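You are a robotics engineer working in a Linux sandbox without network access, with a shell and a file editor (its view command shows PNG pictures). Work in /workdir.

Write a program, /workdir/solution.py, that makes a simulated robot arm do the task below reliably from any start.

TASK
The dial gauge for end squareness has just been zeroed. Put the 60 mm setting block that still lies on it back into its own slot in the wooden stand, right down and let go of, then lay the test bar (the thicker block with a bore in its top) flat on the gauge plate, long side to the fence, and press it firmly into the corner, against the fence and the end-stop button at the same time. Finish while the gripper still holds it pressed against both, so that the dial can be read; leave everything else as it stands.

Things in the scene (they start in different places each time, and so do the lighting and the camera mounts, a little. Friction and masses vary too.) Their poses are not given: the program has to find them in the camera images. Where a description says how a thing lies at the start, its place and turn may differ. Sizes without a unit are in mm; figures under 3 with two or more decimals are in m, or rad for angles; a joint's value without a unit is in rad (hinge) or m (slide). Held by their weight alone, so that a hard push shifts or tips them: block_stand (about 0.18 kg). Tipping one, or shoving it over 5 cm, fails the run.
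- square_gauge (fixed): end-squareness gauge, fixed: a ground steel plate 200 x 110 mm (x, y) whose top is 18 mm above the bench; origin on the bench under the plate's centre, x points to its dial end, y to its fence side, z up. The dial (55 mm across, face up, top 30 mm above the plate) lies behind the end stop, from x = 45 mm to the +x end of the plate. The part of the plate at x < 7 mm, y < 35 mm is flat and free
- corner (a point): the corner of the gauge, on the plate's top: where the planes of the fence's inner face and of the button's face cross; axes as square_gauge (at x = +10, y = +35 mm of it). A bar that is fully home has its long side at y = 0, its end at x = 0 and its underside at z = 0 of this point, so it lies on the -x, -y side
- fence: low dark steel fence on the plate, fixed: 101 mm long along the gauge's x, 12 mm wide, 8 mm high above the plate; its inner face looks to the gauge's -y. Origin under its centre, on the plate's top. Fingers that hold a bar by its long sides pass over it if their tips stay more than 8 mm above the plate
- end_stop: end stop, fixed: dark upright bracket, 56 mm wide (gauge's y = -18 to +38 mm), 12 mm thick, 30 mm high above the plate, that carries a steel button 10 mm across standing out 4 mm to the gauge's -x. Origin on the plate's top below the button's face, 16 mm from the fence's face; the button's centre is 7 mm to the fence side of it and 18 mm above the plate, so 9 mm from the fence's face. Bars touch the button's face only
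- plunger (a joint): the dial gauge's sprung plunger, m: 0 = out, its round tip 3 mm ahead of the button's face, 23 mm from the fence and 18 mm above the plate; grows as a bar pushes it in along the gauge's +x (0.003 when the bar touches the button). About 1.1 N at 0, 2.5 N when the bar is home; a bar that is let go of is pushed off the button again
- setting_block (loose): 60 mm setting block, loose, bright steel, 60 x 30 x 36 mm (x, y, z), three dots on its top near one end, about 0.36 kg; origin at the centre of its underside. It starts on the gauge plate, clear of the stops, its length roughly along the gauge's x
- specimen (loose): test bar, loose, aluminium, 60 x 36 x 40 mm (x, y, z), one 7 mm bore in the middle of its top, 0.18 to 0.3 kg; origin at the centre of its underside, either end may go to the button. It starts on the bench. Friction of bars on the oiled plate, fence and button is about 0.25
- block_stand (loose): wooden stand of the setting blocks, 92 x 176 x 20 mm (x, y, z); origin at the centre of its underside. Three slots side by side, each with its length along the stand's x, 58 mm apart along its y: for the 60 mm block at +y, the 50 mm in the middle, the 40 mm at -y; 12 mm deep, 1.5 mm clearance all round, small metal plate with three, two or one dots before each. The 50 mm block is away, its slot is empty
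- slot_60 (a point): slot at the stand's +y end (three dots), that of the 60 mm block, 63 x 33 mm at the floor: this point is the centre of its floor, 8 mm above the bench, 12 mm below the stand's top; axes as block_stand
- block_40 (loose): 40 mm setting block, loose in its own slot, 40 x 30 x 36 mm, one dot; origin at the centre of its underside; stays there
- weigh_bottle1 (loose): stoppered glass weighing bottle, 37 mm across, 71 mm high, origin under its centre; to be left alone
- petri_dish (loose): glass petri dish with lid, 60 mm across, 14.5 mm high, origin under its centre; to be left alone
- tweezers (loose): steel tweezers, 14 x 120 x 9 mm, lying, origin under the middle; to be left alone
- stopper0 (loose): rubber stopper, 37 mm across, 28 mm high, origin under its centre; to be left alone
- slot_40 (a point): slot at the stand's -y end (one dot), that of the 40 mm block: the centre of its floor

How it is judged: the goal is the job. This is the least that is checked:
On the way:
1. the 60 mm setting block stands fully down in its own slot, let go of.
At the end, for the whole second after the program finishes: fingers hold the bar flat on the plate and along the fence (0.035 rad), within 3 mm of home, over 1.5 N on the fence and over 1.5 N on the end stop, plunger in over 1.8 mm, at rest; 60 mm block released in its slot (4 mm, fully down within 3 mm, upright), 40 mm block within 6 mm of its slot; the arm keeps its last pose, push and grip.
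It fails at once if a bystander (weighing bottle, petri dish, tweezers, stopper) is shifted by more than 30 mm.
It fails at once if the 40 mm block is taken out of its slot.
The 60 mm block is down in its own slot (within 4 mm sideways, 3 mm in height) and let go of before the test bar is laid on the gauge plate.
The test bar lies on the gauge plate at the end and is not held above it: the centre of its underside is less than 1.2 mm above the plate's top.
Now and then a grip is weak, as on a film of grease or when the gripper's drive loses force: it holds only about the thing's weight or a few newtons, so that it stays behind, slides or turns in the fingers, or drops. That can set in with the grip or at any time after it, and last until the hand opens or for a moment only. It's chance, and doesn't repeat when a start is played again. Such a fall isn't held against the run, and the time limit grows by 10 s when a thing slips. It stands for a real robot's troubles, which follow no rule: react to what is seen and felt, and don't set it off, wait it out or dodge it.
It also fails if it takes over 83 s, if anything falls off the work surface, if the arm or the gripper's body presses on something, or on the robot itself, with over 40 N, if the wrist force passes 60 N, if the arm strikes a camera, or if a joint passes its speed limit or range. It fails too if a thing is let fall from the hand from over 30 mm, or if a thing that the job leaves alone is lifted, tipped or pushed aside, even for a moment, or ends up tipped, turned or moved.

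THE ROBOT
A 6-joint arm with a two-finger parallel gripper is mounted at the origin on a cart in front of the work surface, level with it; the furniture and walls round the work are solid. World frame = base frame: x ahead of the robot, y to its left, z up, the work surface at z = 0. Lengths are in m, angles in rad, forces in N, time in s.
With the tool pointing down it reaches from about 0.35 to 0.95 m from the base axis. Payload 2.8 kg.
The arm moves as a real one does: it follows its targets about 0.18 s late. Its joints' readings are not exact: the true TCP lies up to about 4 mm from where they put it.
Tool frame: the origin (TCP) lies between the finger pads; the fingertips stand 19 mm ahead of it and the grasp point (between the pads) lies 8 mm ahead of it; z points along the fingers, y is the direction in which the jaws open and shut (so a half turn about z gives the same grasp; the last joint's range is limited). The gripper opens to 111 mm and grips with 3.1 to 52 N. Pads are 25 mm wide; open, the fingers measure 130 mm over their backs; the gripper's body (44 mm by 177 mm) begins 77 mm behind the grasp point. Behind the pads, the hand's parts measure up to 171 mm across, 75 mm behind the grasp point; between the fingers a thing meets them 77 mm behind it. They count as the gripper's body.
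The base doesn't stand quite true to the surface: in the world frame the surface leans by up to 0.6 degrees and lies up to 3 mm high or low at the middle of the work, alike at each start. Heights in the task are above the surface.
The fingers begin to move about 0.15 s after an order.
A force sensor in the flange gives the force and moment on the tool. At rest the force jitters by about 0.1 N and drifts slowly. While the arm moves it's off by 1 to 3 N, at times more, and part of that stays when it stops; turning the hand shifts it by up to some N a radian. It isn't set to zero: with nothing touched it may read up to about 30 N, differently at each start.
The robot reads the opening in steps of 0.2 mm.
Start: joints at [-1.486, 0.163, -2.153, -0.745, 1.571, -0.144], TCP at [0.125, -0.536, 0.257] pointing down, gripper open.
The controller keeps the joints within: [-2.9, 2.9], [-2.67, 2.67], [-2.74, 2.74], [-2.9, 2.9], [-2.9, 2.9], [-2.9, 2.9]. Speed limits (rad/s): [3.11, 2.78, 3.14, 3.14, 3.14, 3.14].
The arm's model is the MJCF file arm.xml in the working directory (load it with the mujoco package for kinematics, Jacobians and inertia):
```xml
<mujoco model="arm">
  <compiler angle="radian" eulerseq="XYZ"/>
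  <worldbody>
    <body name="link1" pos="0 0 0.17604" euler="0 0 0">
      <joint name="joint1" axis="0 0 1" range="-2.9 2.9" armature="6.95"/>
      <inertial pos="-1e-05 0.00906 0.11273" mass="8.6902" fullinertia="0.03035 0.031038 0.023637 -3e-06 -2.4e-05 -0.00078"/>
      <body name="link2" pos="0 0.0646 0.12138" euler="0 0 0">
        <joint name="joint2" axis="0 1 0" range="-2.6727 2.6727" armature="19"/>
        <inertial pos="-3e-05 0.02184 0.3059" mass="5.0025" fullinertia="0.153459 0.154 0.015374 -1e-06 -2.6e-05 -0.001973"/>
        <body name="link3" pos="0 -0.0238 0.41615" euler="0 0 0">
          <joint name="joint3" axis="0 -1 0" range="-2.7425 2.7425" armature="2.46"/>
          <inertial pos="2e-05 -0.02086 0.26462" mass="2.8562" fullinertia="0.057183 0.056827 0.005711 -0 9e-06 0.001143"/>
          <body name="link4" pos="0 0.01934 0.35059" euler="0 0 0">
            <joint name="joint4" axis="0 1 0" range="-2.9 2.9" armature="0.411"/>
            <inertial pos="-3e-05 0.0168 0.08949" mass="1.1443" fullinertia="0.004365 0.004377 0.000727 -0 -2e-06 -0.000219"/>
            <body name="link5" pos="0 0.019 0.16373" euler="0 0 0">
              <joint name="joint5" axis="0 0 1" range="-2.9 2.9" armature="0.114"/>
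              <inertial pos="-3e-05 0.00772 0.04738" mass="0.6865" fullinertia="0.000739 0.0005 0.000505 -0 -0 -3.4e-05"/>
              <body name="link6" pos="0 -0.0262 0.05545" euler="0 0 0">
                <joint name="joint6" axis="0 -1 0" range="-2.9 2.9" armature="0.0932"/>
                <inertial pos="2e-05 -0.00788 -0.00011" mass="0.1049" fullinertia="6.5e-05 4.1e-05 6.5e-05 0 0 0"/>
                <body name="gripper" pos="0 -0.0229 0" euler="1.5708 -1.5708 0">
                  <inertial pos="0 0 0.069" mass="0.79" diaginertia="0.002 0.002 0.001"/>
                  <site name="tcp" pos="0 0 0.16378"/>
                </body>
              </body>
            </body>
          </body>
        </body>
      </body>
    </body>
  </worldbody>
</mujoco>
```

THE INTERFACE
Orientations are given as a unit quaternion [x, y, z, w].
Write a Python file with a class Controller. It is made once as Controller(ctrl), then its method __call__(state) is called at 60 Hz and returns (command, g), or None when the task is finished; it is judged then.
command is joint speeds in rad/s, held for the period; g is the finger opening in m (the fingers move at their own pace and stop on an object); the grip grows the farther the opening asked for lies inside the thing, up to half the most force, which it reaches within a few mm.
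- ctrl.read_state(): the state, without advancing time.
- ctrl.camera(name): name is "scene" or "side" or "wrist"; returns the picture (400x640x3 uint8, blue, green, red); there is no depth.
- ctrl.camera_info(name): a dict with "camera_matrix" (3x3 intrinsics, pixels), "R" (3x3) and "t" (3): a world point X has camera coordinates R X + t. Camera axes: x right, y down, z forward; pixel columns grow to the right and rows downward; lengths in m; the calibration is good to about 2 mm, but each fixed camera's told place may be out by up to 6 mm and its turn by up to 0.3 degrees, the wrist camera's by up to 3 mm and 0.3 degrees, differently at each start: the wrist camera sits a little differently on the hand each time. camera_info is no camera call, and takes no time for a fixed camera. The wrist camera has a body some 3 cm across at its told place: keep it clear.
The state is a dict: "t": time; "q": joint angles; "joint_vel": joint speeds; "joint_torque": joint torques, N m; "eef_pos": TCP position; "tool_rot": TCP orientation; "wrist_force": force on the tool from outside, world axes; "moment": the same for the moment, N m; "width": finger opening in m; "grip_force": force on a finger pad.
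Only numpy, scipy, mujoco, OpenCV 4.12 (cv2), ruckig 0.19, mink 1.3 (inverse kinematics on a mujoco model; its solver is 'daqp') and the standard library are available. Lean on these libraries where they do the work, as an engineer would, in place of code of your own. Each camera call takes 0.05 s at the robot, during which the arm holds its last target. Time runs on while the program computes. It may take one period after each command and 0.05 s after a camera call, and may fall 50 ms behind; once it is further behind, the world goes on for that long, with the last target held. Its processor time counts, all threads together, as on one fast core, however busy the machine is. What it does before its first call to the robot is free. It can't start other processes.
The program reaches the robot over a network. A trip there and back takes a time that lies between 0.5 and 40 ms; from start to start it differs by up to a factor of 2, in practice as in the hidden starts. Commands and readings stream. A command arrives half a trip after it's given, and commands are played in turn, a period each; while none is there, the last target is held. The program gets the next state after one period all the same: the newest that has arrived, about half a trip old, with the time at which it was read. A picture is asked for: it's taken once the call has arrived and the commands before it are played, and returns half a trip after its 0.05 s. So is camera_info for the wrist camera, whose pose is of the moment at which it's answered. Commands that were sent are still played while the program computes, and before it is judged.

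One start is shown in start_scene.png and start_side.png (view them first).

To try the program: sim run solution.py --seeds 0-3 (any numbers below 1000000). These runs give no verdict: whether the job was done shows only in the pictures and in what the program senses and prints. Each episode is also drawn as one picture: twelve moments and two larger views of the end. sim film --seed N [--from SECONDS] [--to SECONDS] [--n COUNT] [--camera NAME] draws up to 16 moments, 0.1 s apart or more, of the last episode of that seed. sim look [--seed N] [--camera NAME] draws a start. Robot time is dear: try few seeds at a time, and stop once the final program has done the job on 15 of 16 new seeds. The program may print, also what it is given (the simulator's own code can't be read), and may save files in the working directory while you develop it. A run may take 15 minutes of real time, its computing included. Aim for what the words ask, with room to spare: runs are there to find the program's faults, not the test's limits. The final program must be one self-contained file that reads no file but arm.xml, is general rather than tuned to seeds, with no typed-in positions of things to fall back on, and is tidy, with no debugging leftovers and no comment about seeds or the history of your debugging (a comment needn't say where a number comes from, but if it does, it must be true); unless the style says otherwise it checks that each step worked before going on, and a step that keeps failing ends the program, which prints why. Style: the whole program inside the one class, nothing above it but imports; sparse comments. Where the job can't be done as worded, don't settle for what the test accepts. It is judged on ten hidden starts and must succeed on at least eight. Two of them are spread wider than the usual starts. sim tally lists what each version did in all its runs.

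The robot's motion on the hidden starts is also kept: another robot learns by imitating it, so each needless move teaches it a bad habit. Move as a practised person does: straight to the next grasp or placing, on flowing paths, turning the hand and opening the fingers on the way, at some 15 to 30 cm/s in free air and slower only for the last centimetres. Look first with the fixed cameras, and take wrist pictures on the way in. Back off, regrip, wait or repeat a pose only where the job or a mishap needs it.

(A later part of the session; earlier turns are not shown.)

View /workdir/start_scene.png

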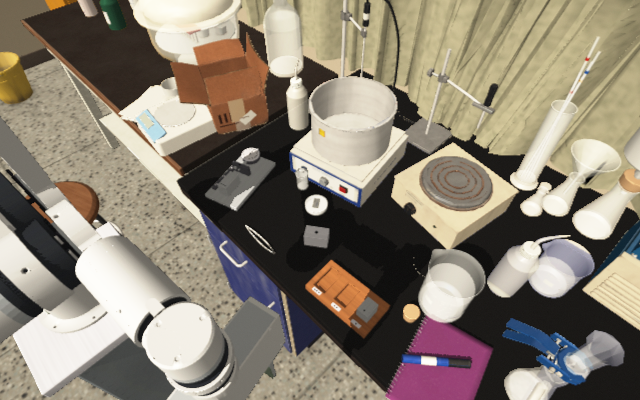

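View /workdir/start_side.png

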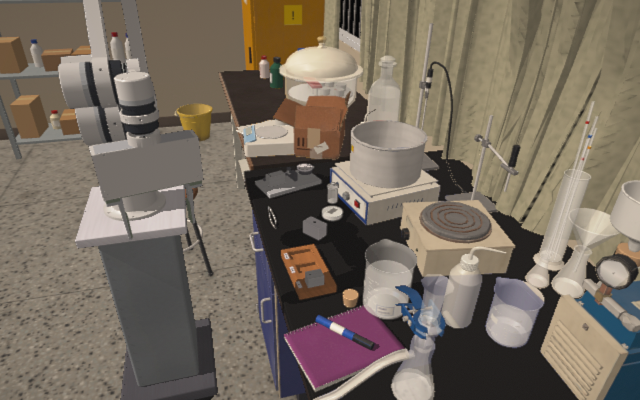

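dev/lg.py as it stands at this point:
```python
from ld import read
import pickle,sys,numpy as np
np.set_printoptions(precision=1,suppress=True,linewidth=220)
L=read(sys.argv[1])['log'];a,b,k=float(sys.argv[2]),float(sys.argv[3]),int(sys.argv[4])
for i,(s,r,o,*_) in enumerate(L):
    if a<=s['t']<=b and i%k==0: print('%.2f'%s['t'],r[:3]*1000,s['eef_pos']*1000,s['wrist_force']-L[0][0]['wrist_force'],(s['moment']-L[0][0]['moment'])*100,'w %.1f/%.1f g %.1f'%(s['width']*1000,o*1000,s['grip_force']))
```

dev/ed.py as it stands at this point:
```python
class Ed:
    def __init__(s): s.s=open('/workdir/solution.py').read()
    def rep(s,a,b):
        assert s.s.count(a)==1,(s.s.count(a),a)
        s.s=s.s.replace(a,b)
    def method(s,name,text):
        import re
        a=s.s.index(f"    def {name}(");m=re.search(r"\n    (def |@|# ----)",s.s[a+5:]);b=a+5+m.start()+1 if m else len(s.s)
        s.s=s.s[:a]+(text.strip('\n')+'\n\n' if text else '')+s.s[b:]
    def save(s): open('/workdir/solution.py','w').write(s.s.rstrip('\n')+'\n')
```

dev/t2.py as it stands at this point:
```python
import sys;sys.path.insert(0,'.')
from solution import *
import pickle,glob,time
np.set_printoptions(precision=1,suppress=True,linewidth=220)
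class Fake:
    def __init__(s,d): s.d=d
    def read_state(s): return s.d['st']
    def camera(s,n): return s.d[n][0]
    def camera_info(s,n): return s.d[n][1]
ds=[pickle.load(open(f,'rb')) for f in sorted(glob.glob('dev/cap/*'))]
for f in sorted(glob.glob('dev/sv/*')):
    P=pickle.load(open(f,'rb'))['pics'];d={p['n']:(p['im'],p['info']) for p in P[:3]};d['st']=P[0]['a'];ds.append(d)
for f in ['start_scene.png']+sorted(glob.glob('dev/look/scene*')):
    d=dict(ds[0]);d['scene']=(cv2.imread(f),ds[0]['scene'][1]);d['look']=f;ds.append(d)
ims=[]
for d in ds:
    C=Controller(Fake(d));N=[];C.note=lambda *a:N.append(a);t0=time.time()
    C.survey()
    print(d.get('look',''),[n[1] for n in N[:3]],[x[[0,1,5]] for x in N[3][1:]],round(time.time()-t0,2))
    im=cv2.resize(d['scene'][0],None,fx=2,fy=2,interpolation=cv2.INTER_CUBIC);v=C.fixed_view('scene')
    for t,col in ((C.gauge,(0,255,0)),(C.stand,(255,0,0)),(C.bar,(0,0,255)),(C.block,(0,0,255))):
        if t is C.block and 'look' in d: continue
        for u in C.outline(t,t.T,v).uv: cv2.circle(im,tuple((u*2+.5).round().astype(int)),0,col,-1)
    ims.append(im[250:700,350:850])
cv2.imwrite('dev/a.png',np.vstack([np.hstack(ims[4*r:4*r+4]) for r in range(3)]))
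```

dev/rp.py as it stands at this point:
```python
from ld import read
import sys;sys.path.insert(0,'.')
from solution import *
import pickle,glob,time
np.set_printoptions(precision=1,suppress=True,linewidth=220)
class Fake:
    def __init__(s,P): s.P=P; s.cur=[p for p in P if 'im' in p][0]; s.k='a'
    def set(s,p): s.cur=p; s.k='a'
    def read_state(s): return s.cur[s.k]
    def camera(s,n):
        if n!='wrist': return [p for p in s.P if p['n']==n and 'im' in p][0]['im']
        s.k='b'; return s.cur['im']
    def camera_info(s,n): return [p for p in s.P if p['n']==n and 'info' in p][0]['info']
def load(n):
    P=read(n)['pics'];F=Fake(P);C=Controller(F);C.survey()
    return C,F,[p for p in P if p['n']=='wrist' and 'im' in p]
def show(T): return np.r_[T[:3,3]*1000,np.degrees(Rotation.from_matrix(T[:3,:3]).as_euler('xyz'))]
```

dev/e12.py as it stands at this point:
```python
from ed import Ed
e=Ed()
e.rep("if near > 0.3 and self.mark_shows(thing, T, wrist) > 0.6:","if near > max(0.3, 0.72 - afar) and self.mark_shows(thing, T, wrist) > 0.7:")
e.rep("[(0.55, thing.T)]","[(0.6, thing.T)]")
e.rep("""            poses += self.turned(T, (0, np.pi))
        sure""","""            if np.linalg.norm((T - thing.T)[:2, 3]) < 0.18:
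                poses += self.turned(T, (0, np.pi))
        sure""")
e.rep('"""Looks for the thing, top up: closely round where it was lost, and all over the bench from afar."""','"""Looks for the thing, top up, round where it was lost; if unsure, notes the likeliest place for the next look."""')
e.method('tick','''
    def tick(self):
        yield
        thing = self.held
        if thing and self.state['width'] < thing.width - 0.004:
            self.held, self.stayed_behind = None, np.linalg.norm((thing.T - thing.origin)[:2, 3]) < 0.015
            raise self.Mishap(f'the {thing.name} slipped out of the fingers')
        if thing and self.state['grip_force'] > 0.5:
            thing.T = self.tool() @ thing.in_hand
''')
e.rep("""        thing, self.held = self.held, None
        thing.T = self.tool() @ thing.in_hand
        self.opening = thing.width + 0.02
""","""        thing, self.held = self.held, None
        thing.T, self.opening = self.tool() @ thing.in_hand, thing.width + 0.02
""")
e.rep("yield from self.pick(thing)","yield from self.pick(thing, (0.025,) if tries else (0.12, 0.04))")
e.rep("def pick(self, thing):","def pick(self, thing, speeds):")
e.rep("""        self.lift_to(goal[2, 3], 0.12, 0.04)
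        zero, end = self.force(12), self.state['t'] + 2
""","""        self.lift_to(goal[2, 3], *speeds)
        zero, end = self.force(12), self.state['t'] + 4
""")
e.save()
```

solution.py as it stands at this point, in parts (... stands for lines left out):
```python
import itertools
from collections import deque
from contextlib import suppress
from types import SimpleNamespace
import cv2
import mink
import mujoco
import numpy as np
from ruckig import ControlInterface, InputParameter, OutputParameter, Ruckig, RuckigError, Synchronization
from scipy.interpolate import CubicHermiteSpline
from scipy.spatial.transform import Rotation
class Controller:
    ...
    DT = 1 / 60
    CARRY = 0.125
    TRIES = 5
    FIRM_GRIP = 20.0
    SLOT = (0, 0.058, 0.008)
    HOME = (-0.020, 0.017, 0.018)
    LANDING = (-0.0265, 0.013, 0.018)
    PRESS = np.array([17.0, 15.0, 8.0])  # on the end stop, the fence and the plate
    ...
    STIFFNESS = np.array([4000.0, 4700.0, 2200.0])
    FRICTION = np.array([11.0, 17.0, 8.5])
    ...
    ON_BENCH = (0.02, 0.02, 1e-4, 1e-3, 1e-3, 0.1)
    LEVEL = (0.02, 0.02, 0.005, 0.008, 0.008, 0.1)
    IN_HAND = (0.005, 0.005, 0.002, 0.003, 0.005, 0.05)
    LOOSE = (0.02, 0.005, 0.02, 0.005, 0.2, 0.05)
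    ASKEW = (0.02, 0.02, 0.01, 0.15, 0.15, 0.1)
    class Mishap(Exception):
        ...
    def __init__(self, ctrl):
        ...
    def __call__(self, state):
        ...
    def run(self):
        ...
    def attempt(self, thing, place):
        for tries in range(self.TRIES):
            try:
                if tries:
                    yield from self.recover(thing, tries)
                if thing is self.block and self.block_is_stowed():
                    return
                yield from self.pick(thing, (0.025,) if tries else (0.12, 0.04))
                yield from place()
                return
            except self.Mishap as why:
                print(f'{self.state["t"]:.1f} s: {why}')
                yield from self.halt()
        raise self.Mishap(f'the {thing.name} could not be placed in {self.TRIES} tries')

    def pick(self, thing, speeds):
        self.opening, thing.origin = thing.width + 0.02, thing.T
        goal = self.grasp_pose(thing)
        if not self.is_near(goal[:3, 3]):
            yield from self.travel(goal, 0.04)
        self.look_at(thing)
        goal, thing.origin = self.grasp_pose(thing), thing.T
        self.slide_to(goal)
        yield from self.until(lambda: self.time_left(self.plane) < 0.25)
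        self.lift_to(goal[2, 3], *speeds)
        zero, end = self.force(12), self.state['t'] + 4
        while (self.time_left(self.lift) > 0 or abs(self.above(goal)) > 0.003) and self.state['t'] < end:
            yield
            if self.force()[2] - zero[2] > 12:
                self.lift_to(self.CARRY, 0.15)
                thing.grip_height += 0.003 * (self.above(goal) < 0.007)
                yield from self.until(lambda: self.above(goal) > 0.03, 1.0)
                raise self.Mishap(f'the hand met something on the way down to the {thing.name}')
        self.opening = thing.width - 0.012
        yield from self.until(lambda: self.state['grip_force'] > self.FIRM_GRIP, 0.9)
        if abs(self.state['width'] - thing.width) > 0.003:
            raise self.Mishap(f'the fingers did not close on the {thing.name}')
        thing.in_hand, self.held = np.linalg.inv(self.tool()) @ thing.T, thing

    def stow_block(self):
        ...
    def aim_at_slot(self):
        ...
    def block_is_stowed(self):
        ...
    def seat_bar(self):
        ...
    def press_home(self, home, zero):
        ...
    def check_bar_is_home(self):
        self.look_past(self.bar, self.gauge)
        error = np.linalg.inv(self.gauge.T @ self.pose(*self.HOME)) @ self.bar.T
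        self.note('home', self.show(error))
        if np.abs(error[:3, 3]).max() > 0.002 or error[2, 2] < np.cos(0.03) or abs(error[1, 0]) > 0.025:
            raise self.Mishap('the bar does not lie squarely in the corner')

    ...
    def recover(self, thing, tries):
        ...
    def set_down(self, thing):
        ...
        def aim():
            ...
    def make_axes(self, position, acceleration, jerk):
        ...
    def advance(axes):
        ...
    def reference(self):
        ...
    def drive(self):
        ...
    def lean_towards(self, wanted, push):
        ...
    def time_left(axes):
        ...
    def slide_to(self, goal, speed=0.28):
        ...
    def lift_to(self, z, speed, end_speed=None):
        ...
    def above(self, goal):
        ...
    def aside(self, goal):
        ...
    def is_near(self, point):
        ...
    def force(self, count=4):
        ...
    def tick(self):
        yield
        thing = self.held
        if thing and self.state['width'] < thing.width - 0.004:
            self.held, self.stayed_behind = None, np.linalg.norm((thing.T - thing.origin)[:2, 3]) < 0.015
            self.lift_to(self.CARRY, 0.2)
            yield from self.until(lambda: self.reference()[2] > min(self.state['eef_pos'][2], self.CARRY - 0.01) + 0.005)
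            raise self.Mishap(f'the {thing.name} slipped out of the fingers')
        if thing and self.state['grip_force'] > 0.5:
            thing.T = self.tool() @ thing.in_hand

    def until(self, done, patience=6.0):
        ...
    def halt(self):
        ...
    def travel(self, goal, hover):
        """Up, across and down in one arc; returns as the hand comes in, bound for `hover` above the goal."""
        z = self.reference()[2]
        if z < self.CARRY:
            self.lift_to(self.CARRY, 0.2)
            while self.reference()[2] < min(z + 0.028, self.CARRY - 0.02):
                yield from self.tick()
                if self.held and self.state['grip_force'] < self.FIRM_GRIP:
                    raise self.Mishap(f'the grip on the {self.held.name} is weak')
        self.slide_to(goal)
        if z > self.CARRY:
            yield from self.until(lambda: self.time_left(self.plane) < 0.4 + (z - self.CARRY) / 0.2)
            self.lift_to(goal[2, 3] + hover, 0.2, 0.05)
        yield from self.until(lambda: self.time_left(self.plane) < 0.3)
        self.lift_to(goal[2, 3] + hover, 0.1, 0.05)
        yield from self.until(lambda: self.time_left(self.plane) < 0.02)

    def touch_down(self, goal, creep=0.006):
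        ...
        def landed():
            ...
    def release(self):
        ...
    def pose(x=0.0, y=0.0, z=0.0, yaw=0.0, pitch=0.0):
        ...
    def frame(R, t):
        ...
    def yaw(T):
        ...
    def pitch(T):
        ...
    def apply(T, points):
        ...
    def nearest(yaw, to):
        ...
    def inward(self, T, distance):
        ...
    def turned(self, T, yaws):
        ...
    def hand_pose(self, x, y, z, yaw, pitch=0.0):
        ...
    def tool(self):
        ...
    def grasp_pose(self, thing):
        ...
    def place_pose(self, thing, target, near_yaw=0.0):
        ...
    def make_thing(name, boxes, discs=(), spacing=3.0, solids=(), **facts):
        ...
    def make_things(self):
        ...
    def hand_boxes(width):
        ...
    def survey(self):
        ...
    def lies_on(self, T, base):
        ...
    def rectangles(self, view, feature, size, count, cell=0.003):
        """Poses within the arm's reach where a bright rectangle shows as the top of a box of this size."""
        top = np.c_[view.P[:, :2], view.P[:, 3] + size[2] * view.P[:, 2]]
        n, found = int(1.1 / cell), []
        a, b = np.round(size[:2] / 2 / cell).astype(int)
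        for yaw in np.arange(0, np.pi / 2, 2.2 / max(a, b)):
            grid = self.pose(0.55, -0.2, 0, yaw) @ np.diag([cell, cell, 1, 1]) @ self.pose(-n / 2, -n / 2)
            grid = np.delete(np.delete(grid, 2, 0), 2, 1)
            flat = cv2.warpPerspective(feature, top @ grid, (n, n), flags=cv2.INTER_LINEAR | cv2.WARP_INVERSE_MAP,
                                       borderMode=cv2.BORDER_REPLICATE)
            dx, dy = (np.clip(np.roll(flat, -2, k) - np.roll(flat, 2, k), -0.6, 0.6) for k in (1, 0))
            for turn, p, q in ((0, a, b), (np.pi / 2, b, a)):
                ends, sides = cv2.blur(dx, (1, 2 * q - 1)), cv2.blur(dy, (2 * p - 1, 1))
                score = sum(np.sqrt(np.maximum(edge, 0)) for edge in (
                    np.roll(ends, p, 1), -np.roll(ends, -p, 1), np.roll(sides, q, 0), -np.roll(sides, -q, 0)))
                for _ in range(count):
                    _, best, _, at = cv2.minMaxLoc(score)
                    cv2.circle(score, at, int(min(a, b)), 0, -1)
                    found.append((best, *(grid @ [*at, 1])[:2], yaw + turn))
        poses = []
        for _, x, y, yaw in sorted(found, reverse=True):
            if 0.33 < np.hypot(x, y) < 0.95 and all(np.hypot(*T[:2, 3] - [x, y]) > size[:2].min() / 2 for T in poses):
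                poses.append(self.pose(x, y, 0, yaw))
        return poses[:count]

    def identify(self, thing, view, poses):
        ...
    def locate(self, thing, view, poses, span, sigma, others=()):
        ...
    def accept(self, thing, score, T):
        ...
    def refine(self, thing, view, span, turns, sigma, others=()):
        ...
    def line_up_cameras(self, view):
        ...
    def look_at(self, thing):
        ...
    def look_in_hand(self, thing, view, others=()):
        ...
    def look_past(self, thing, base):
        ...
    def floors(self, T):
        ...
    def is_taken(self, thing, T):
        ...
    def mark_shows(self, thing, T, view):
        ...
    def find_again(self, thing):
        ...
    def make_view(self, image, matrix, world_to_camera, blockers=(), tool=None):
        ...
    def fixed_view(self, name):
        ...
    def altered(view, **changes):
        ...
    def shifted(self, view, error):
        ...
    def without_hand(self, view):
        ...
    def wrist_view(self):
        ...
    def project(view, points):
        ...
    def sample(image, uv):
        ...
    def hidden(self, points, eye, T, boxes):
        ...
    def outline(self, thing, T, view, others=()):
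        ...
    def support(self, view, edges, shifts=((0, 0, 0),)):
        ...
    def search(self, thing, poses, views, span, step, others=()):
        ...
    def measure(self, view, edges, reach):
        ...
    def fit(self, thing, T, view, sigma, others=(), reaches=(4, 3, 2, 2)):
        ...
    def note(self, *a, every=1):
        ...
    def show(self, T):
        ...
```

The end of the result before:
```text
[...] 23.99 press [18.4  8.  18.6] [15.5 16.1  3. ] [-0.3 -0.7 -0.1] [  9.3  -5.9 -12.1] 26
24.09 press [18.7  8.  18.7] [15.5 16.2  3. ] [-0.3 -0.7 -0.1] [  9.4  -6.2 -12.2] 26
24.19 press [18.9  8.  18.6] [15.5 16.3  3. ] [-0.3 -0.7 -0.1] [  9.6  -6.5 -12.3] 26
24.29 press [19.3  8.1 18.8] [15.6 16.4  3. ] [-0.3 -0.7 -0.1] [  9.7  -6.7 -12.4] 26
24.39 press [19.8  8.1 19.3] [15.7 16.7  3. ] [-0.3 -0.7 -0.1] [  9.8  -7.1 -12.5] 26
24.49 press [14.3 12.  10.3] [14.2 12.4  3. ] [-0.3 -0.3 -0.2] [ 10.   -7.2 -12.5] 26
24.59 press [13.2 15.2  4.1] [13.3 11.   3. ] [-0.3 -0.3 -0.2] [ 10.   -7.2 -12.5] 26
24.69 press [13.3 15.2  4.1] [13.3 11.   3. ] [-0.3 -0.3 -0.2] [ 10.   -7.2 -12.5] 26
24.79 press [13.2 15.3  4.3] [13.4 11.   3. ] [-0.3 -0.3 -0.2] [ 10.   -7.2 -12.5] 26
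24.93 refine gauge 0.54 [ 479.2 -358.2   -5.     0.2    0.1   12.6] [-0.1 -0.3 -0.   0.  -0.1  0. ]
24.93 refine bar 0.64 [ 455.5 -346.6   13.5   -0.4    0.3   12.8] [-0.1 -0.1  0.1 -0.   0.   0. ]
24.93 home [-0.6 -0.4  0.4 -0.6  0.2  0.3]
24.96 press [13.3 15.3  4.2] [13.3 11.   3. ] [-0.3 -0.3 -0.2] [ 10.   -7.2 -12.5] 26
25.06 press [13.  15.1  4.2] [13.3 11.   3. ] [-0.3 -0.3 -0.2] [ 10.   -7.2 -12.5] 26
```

```bash
cd /workdir && python dev/lg.py 244753030 3.6 5.6 3 | cut -c1-140;  python dev/lg.py 244753030 5.6 9.4 12 | cut -c1-140; python dev/lg.py 244753031 13.2 14.2 6 | cut -c1-140
```

View /workdir/pics/film_33_14.png

```text
3.60 [ 432.3 -361.3   50.1] [ 432.5 -361.5   50.4] [0.  0.2 0.1] [ -1.   -4.2 -13.2] w 49.9/18.0 g 0.0
3.65 [ 432.3 -361.3   50.1] [ 432.6 -361.6   50.6] [ 0.2  0.5 -0.2] [ -2.6  -5.8 -14.1] w 47.3/18.0 g 0.0
3.70 [ 432.3 -361.3   50.1] [ 432.7 -361.7   50.6] [ 0.1  0.2 -0.6] [ -1.8  -5.7 -14.9] w 42.5/18.0 g 0.0
3.75 [ 432.3 -361.3   50.1] [ 432.7 -361.7   50.7] [ 0.3  0.1 -0.4] [ -2.4  -5.5 -14.3] w 36.6/18.0 g 0.0
3.80 [ 432.3 -361.3   50.1] [ 432.7 -361.7   50.7] [-1.3  1.2  0.7] [ 39.2  21.6 -12.7] w 30.7/18.0 g 1.6
3.85 [ 432.3 -361.3   50.3] [ 432.7 -361.7   50.7] [ 0.2  0.1 -1. ] [ -4.4  -2.4 -13.2] w 30.0/18.0 g 26.0
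3.90 [ 432.3 -361.3   51.5] [ 432.7 -361.7   50.7] [ 0.3  0.5 -1.1] [ -2.3  -4.2 -14.2] w 30.0/18.0 g 26.0
3.95 [ 432.3 -361.3   54.5] [ 432.7 -361.7   50.7] [-0.1  0.2 -1.2] [ -3.   -3.4 -13.9] w 30.0/18.0 g 26.0
4.00 [ 432.3 -361.3   59.5] [ 432.7 -361.7   50.7] [ 0.3  0.8 -0.5] [  8.6  -5.  -14.3] w 30.0/18.0 g 20.7
4.05 [ 432.3 -361.3   66.3] [ 432.7 -361.7   50.7] [ 0.3  0.6 -0.6] [  7.7  -6.9 -14.3] w 30.0/18.0 g 17.0
4.10 [ 432.3 -361.3   74.1] [ 432.8 -361.8   51.3] [ 0.7  0.7 -1.6] [  0.6  -6.9 -13.9] w 30.0/18.0 g 16.6
4.15 [ 432.3 -361.3   82. ] [ 432.5 -361.5   52.8] [ 0.2 -0.  -2.7] [ -8.2  -7.8 -15.6] w 30.0/18.0 g 16.6
4.20 [ 432.3 -361.3   88.8] [ 432.4 -361.4   56.7] [ 0.   0.4 -3.3] [ -0.9  -3.3 -14.4] w 30.0/18.0 g 16.6
4.25 [ 432.3 -361.3   93.8] [ 432.9 -361.9   63.5] [-0.8  1.5 -2.5] [  6.8  -1.7 -14.4] w 29.8/18.0 g 16.6
4.30 [ 432.3 -361.3   96.8] [ 433.7 -362.8   71.9] [ 0.6  0.8 -1.5] [  3.3  -6.2 -14.4] w 26.1/18.0 g 0.0
4.35 [ 432.3 -361.3   98. ] [ 434.5 -363.7   80.6] [ 1.3  1.  -1.4] [ -5.6  -5.8 -15.2] w 20.8/18.0 g 0.0
4.40 [ 432.3 -361.3   98.1] [ 435.1 -364.3   88.4] [ 0.1  1.5 -0.3] [ -3.6  -5.7 -14. ] w 19.1/18.0 g 0.0
4.45 [ 432.3 -361.3   98.2] [ 435.4 -364.7   94.4] [1.1 0.9 0.3] [ -1.6  -4.6 -15.3] w 18.4/18.0 g 0.0
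4.50 [ 432.3 -361.3   98.5] [ 435.4 -364.7   98.3] [0.3 0.7 1.6] [  0.1  -5.5 -14.6] w 18.2/18.0 g 0.0
4.55 [ 432.3 -361.3  100.3] [ 435.3 -364.5  100.1] [0.4 0.8 0. ] [ -1.8  -5.6 -14.2] w 18.0/18.0 g 0.0
4.60 [ 432.3 -361.3  103.9] [ 434.9 -364.2  100.3] [-0.1  0.5  0.4] [ -1.9  -5.9 -15.3] w 18.0/18.0 g 0.0
4.65 [ 432.3 -361.3  109. ] [ 434.4 -363.6   99.7] [ 0.5  0.6 -0.7] [ -2.1  -4.2 -15.3] w 18.0/18.0 g 0.0
4.70 [ 432.3 -361.3  114.5] [ 433.9 -363.    99.3] [ 0.2 -0.1 -1. ] [ -1.9  -5.8 -14.4] w 18.0/18.0 g 0.0
4.75 [ 432.3 -361.3  119.6] [ 433.3 -362.3  100.1] [ 0.6  0.4 -0.7] [ -2.2  -5.3 -15.5] w 18.0/18.0 g 0.0
4.80 [ 432.3 -361.3  123.1] [ 432.8 -361.9  102.7] [-0.3  1.2 -1.3] [ -2.9  -5.4 -15. ] w 18.0/18.0 g 0.0
4.85 [ 432.3 -361.3  124.7] [ 432.6 -361.6  107.2] [ 0.4  0.6 -0.7] [ -3.6  -5.7 -15.8] w 18.0/18.0 g 0.0
4.90 [ 432.3 -361.3  125. ] [ 432.6 -361.6  112.9] [-0.   0.7 -0.5] [ -2.7  -5.  -14.8] w 18.0/18.0 g 0.0
4.95 [ 432.3 -361.3  125. ] [ 432.8 -361.8  118.7] [ 0.1  0.5 -0.3] [ -2.1  -5.5 -13.8] w 18.0/50.0 g 0.0
5.00 [ 432.3 -361.3  125. ] [ 433.  -362.   123.4] [-0.5 -0.1  0.1] [ -2.2  -5.2 -13.4] w 18.0/50.0 g 0.0
5.05 [ 432.3 -361.3  125. ] [ 433.  -362.   126.2] [0.4 0.2 0.2] [ -1.8  -6.4 -14.1] w 18.0/50.0 g 0.0
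5.10 [ 432.3 -361.3  125. ] [ 432.8 -361.9  127. ] [0.5 0.4 0.1] [ -2.6  -4.8 -14. ] w 18.0/50.0 g 0.0
5.15 [ 432.3 -361.3  125. ] [ 432.5 -361.5  126.6] [ 0.7  0.5 -0.7] [ -1.3  -3.9 -14.6] w 20.6/50.0 g 0.0
5.20 [ 432.3 -361.3  125. ] [ 432.3 -361.3  126.3] [ 0.7  0.3 -0.6] [ -2.6  -4.9 -14.6] w 25.6/50.0 g 0.0
5.25 [ 432.3 -361.3  125. ] [ 432.3 -361.2  126.2] [ 1.   0.6 -0.4] [ -2.1  -4.9 -15.3] w 31.3/50.0 g 0.0
5.30 [ 432.3 -361.3  125. ] [ 432.2 -361.2  126.1] [ 0.8  0.6 -0.9] [ -2.1  -4.4 -15.4] w 37.2/50.0 g 0.0
5.35 [ 432.3 -361.3  125. ] [ 432.2 -361.1  126.1] [ 0.8  0.3 -0.7] [ -2.6  -5.3 -15.7] w 43.4/50.0 g 0.0
5.47 [ 432.3 -361.6  124.6] [ 432.2 -361.1  126.1] [ 0.9  0.2 -0.4] [ -2.2  -5.8 -14.6] w 49.5/50.0 g 0.0
5.52 [ 432.5 -362.6  123.5] [ 432.2 -361.1  126.1] [ 0.9 -0.  -0.7] [ -3.5  -4.7 -15.2] w 49.7/50.0 g 0.0
5.57 [ 432.6 -363.9  122.2] [ 432.2 -361.1  126.1] [ 0.9 -0.  -0.8] [ -1.7  -5.4 -14. ] w 49.9/50.0 g 0.0
5.62 [ 432.7 -364.6  121. ] [ 432.2 -361.1  126. ] [ 0.8  0.3 -0.5] [ -3.8  -7.2 -15.6] w 49.9/50.0 g 0.0
5.82 [ 432.7 -364.7  116. ] [ 431.3 -362.8  120.3] [ 0.4 -0.  -0.6] [ -0.7  -3.5 -14.9] w 49.9/50.0 g 0.0
6.02 [ 432.7 -364.7  111. ] [ 432.2 -364.3  115.4] [ 0.3 -0.5  0.7] [  0.3  -5.1 -13.9] w 49.9/50.0 g 0.0
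6.22 [ 432.7 -364.7  106. ] [ 433.  -365.2  111.6] [0.7 0.7 0.1] [ -2.5  -5.  -15.9] w 49.9/50.0 g 0.0
6.42 [ 432.7 -364.7  101. ] [ 433.5 -365.7  107.1] [ 0.1  0.2 -0.1] [ -1.8  -6.  -14.6] w 49.9/50.0 g 0.0
6.62 [ 432.7 -364.7   96. ] [ 433.9 -366.1  102.4] [0.6 0.6 0.1] [ -2.1  -4.5 -14.7] w 49.9/50.0 g 0.0
6.82 [ 432.7 -364.7   91. ] [ 434.1 -366.4   97.6] [ 0.2 -0.4 -0.9] [ -3.2  -5.5 -13.4] w 49.9/50.0 g 0.0
7.02 [ 432.7 -364.7   86. ] [ 434.2 -366.4   92.6] [-0.2  0.1  0.2] [ -1.9  -6.1 -13.5] w 49.9/50.0 g 0.0
7.22 [ 432.7 -364.7   81. ] [ 433.3 -365.5   86.9] [ 0.4 -0.2  0.4] [ -0.9  -4.3 -15.1] w 49.9/50.0 g 0.0
7.42 [ 432.7 -364.7   76. ] [ 433.1 -365.3   81.7] [-0.   0.6 -0.2] [ -2.6  -5.1 -14.1] w 49.9/50.0 g 0.0
7.62 [ 432.7 -364.7   71. ] [ 433.  -365.2   76.6] [-0.4  0.5 -0.6] [ -3.2  -6.3 -14. ] w 49.9/50.0 g 0.0
7.82 [ 432.7 -364.7   66. ] [ 432.9 -365.    71.5] [-0.1  0.5 -0.4] [ -1.5  -5.4 -13.6] w 49.9/50.0 g 0.0
8.02 [ 432.7 -364.7   61. ] [ 432.6 -364.7   66.3] [0.9 1.  0.3] [ -1.8  -4.7 -14. ] w 49.9/50.0 g 0.0
8.22 [ 432.7 -364.7   56. ] [ 432.3 -364.3   61. ] [ 1.2  1.  -0.7] [ -1.8  -5.  -16.1] w 49.9/50.0 g 0.0
8.42 [ 432.7 -364.7   51. ] [ 431.9 -363.9   55.7] [-0.1 -0.2  0.4] [ -0.8  -4.9 -13.8] w 49.9/50.0 g 0.0
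8.62 [ 432.7 -364.7   48.5] [ 431.9 -363.9   50.7] [0.3 0.2 0.1] [ -1.4  -4.9 -14.6] w 49.9/18.0 g 0.0
8.82 [ 432.7 -364.7   48.5] [ 432.5 -364.6   48.5] [ 0.   0.9 -0. ] [ -1.8  -6.1 -14.8] w 47.3/18.0 g 0.0
9.02 [ 432.7 -364.7   48.7] [ 432.9 -365.    48.9] [0.1 0.9 0.4] [ -8.9  -3.7 -13. ] w 30.0/18.0 g 25.9
9.22 [ 432.7 -364.7   64.9] [ 432.9 -365.    48.9] [0.4 1.1 0.8] [ 12.5  -8.6 -14.9] w 29.8/18.0 g 26.0
13.23 [ 570.6 -253.    43.7] [ 570.8 -253.2   51.8] [-0.8 -0.2  0.1] [-0.6 -1.  -0.5] w 56.1/56.0 g 0.0
13.33 [ 570.6 -253.    39.8] [ 571.3 -253.4   48.7] [0.  0.  0.2] [-0.5 -0.4 -0. ] w 56.1/56.0 g 0.0
13.43 [ 570.6 -253.    38.1] [ 571.5 -253.5   45.4] [0.7 0.3 0.2] [-0.4 -0.4  0.4] w 56.1/56.0 g 0.0
13.53 [ 570.6 -253.    38.1] [ 571.2 -253.4   41.4] [-0.4 -0.3  0.8] [-1.5 -0.6  0.6] w 56.1/56.0 g 0.0
13.63 [ 570.6 -253.    38.1] [ 570.8 -253.1   38.7] [-0.8 -1.   0.3] [-0.7  0.4 -0.4] w 56.1/24.0 g 0.0
13.73 [ 570.6 -253.    38.1] [ 570.9 -253.2   38.5] [ 0.  -0.8  0.3] [ 0.3 -0.6 -1.1] w 55.6/24.0 g 0.0
13.83 [ 570.6 -253.    38.1] [ 571.1 -253.3   38.7] [-0.7 -0.6  0.1] [ 0.1  0.5 -0.7] w 46.6/24.0 g 0.0
13.93 [ 570.6 -253.    38.1] [ 571.1 -253.3   38.7] [-0.4  0.  -1.3] [ 4.  -1.1 -1.8] w 35.9/24.0 g 26.0
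14.03 [ 570.6 -253.    40.2] [ 571.1 -253.3   38.7] [-0.6 -0.3 -0.6] [ 1.2  0.9 -1.8] w 35.9/24.0 g 26.0
14.13 [ 570.6 -253.    49.6] [ 571.1 -253.3   38.7] [-0.2 -0.3 -0.7] [ 1.3  1.1 -1.2] w 35.9/24.0 g 26.0
```

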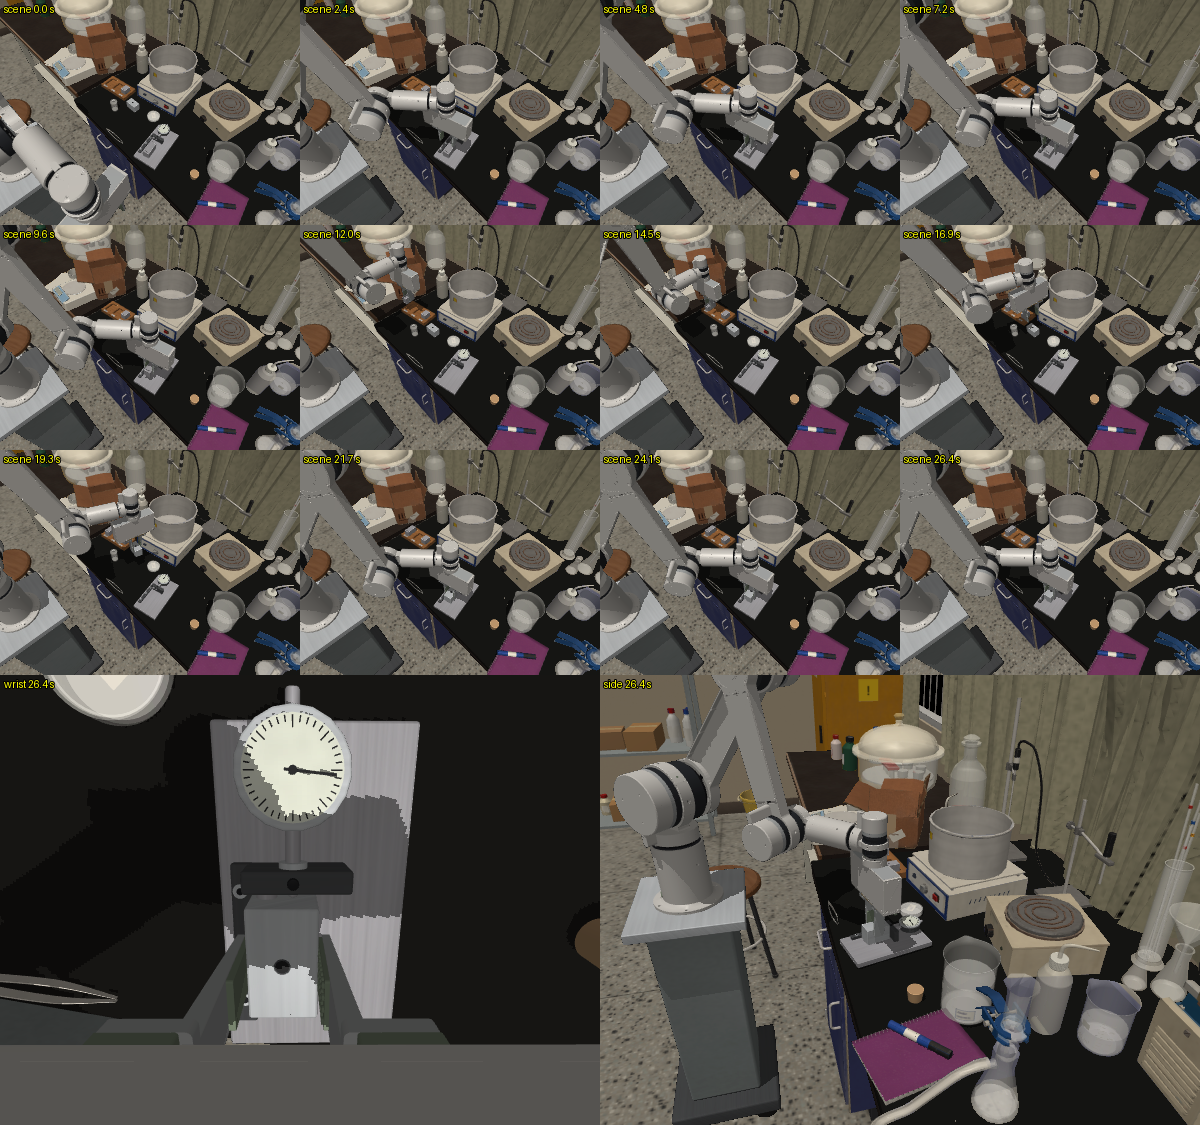

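```bash
cd /workdir && cat > dev/e14.py <<'EOF'
from ed import Ed
e=Ed()
e.rep("""            self.lift_to(self.CARRY, 0.2)
            yield from self.until(lambda: self.reference()[2] > min(self.state['eef_pos'][2], self.CARRY - 0.01) + 0.005)
""","""            if self.lift.now.current_velocity[0] < -0.002:
                self.lift_to(self.state['eef_pos'][2] + 0.003, 0.2)
                yield from self.until(lambda: self.lift.now.current_velocity[0] >= 0)
""".replace("self.lift.now.current_velocity[0] >= 0","self.time_left(self.lift) <= 0"))
e.rep("yield from self.pick(thing, (0.025,) if tries else (0.12, 0.04))","yield from self.pick(thing)")
e.rep("def pick(self, thing, speeds):","def pick(self, thing):")
e.rep("""        self.lift_to(goal[2, 3], *speeds)
        zero, end = self.force(12), self.state['t'] + 4
""","""        self.lift_to(goal[2, 3], 0.12, 0.04)
        zero, end = self.force(12), self.state['t'] + 2
""")
e.rep("np.abs(error[:3, 3]).max() > 0.002 or","np.abs(error[:3, 3]).max() > 0.0025 or")
e.rep("""        n, found = int(1.1 / cell), []
""","""        middle = np.linalg.solve(top, [view.image.shape[1] / 2, view.image.shape[0] / 2, 1])
        n, found = int(1.2 / cell), []
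""")
e.rep("self.pose(0.55, -0.2, 0, yaw) @","self.pose(*middle[:2] / middle[2], 0, yaw) @")
e.save()
EOF
python dev/t2.py > dev/before.txt; cd dev && python e14.py && cd .. && python dev/t2.py > dev/after.txt; python - <<'EOF'
import re,numpy as np,sys
sys.path.insert(0,'dev')
def rd(f): return np.array([[float(x) for a in re.findall(r'array\(\[(.*?)\]\)',l) for x in a.split(',')]+[float(l.split()[-1])] for l in open(f)])
a,b=rd('dev/before.txt'),rd('dev/after.txt');d=a-b;d[:,[2,5,8,11]]=(d[:,[2,5,8,11]]+90)%180-90
np.set_printoptions(precision=1,suppress=True,linewidth=200);print(np.abs(d).max(0),b[:,-1].max());print(np.abs(d[:12]).max(0));print(np.abs((a-b)[:,[2,5]]).max())
from rp import *
C,F,W=load('244753030');v=C.fixed_view('scene');m=np.linalg.solve(np.c_[v.P[:,:2],v.P[:,3]],[320,200,1]);print(m[:2]/m[2]*1000)
EOF
```

```text
[ 0.7  2.5  1.1  3.5  9.8  1.   0.1  0.1  1.4 13.2 14.5  3.5  0.1] 0.39
[0.3 0.6 0.4 0.2 0.1 0.1 0.1 0.1 0.3 2.  2.  3.5 0.1]
1.1000000000000005
[ 607.9 -182.3]
```

```bash
cd /workdir && paste -d'\n' dev/before.txt dev/after.txt | sed 's/array//g' | python -c "
import sys,re
L=sys.stdin.read().splitlines()
import numpy as np
for a,b in zip(L[::2],L[1::2]):
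    f=lambda l:np.array([float(x) for t in re.findall(r'\(\[(.*?)\]\)',l)[:3] for x in t.split(',')])
    d=np.abs(f(a)-f(b));d[[2,5,8]]=0
    if d.max()>1.5: print(a);print(b)
"
```

```text
dev/look/scene_13.png [[0.66, 0.43, 0.42, 0.38], [0.72, 0.19, 0.14], [0.81, 0.43, 0.42, 0.41]] [([ 554.8, -354.8,   -5.9]), ([481.3,  73.5, -14.4]), ([ 546.1, -109. ,   71.6]), ([-41.2,   5.5,  -3.4])] 0.31
dev/look/scene_13.png [[0.72, 0.46, 0.41, 0.38], [0.65, 0.2, 0.17], [0.81, 0.43, 0.41, 0.41]] [([ 555.5, -352.3,   -4.8]), ([477.8,  63.7, -15.4]), ([ 546.1, -109. ,   71.6]), ([-28.,  20.,   0.])] 0.39
```

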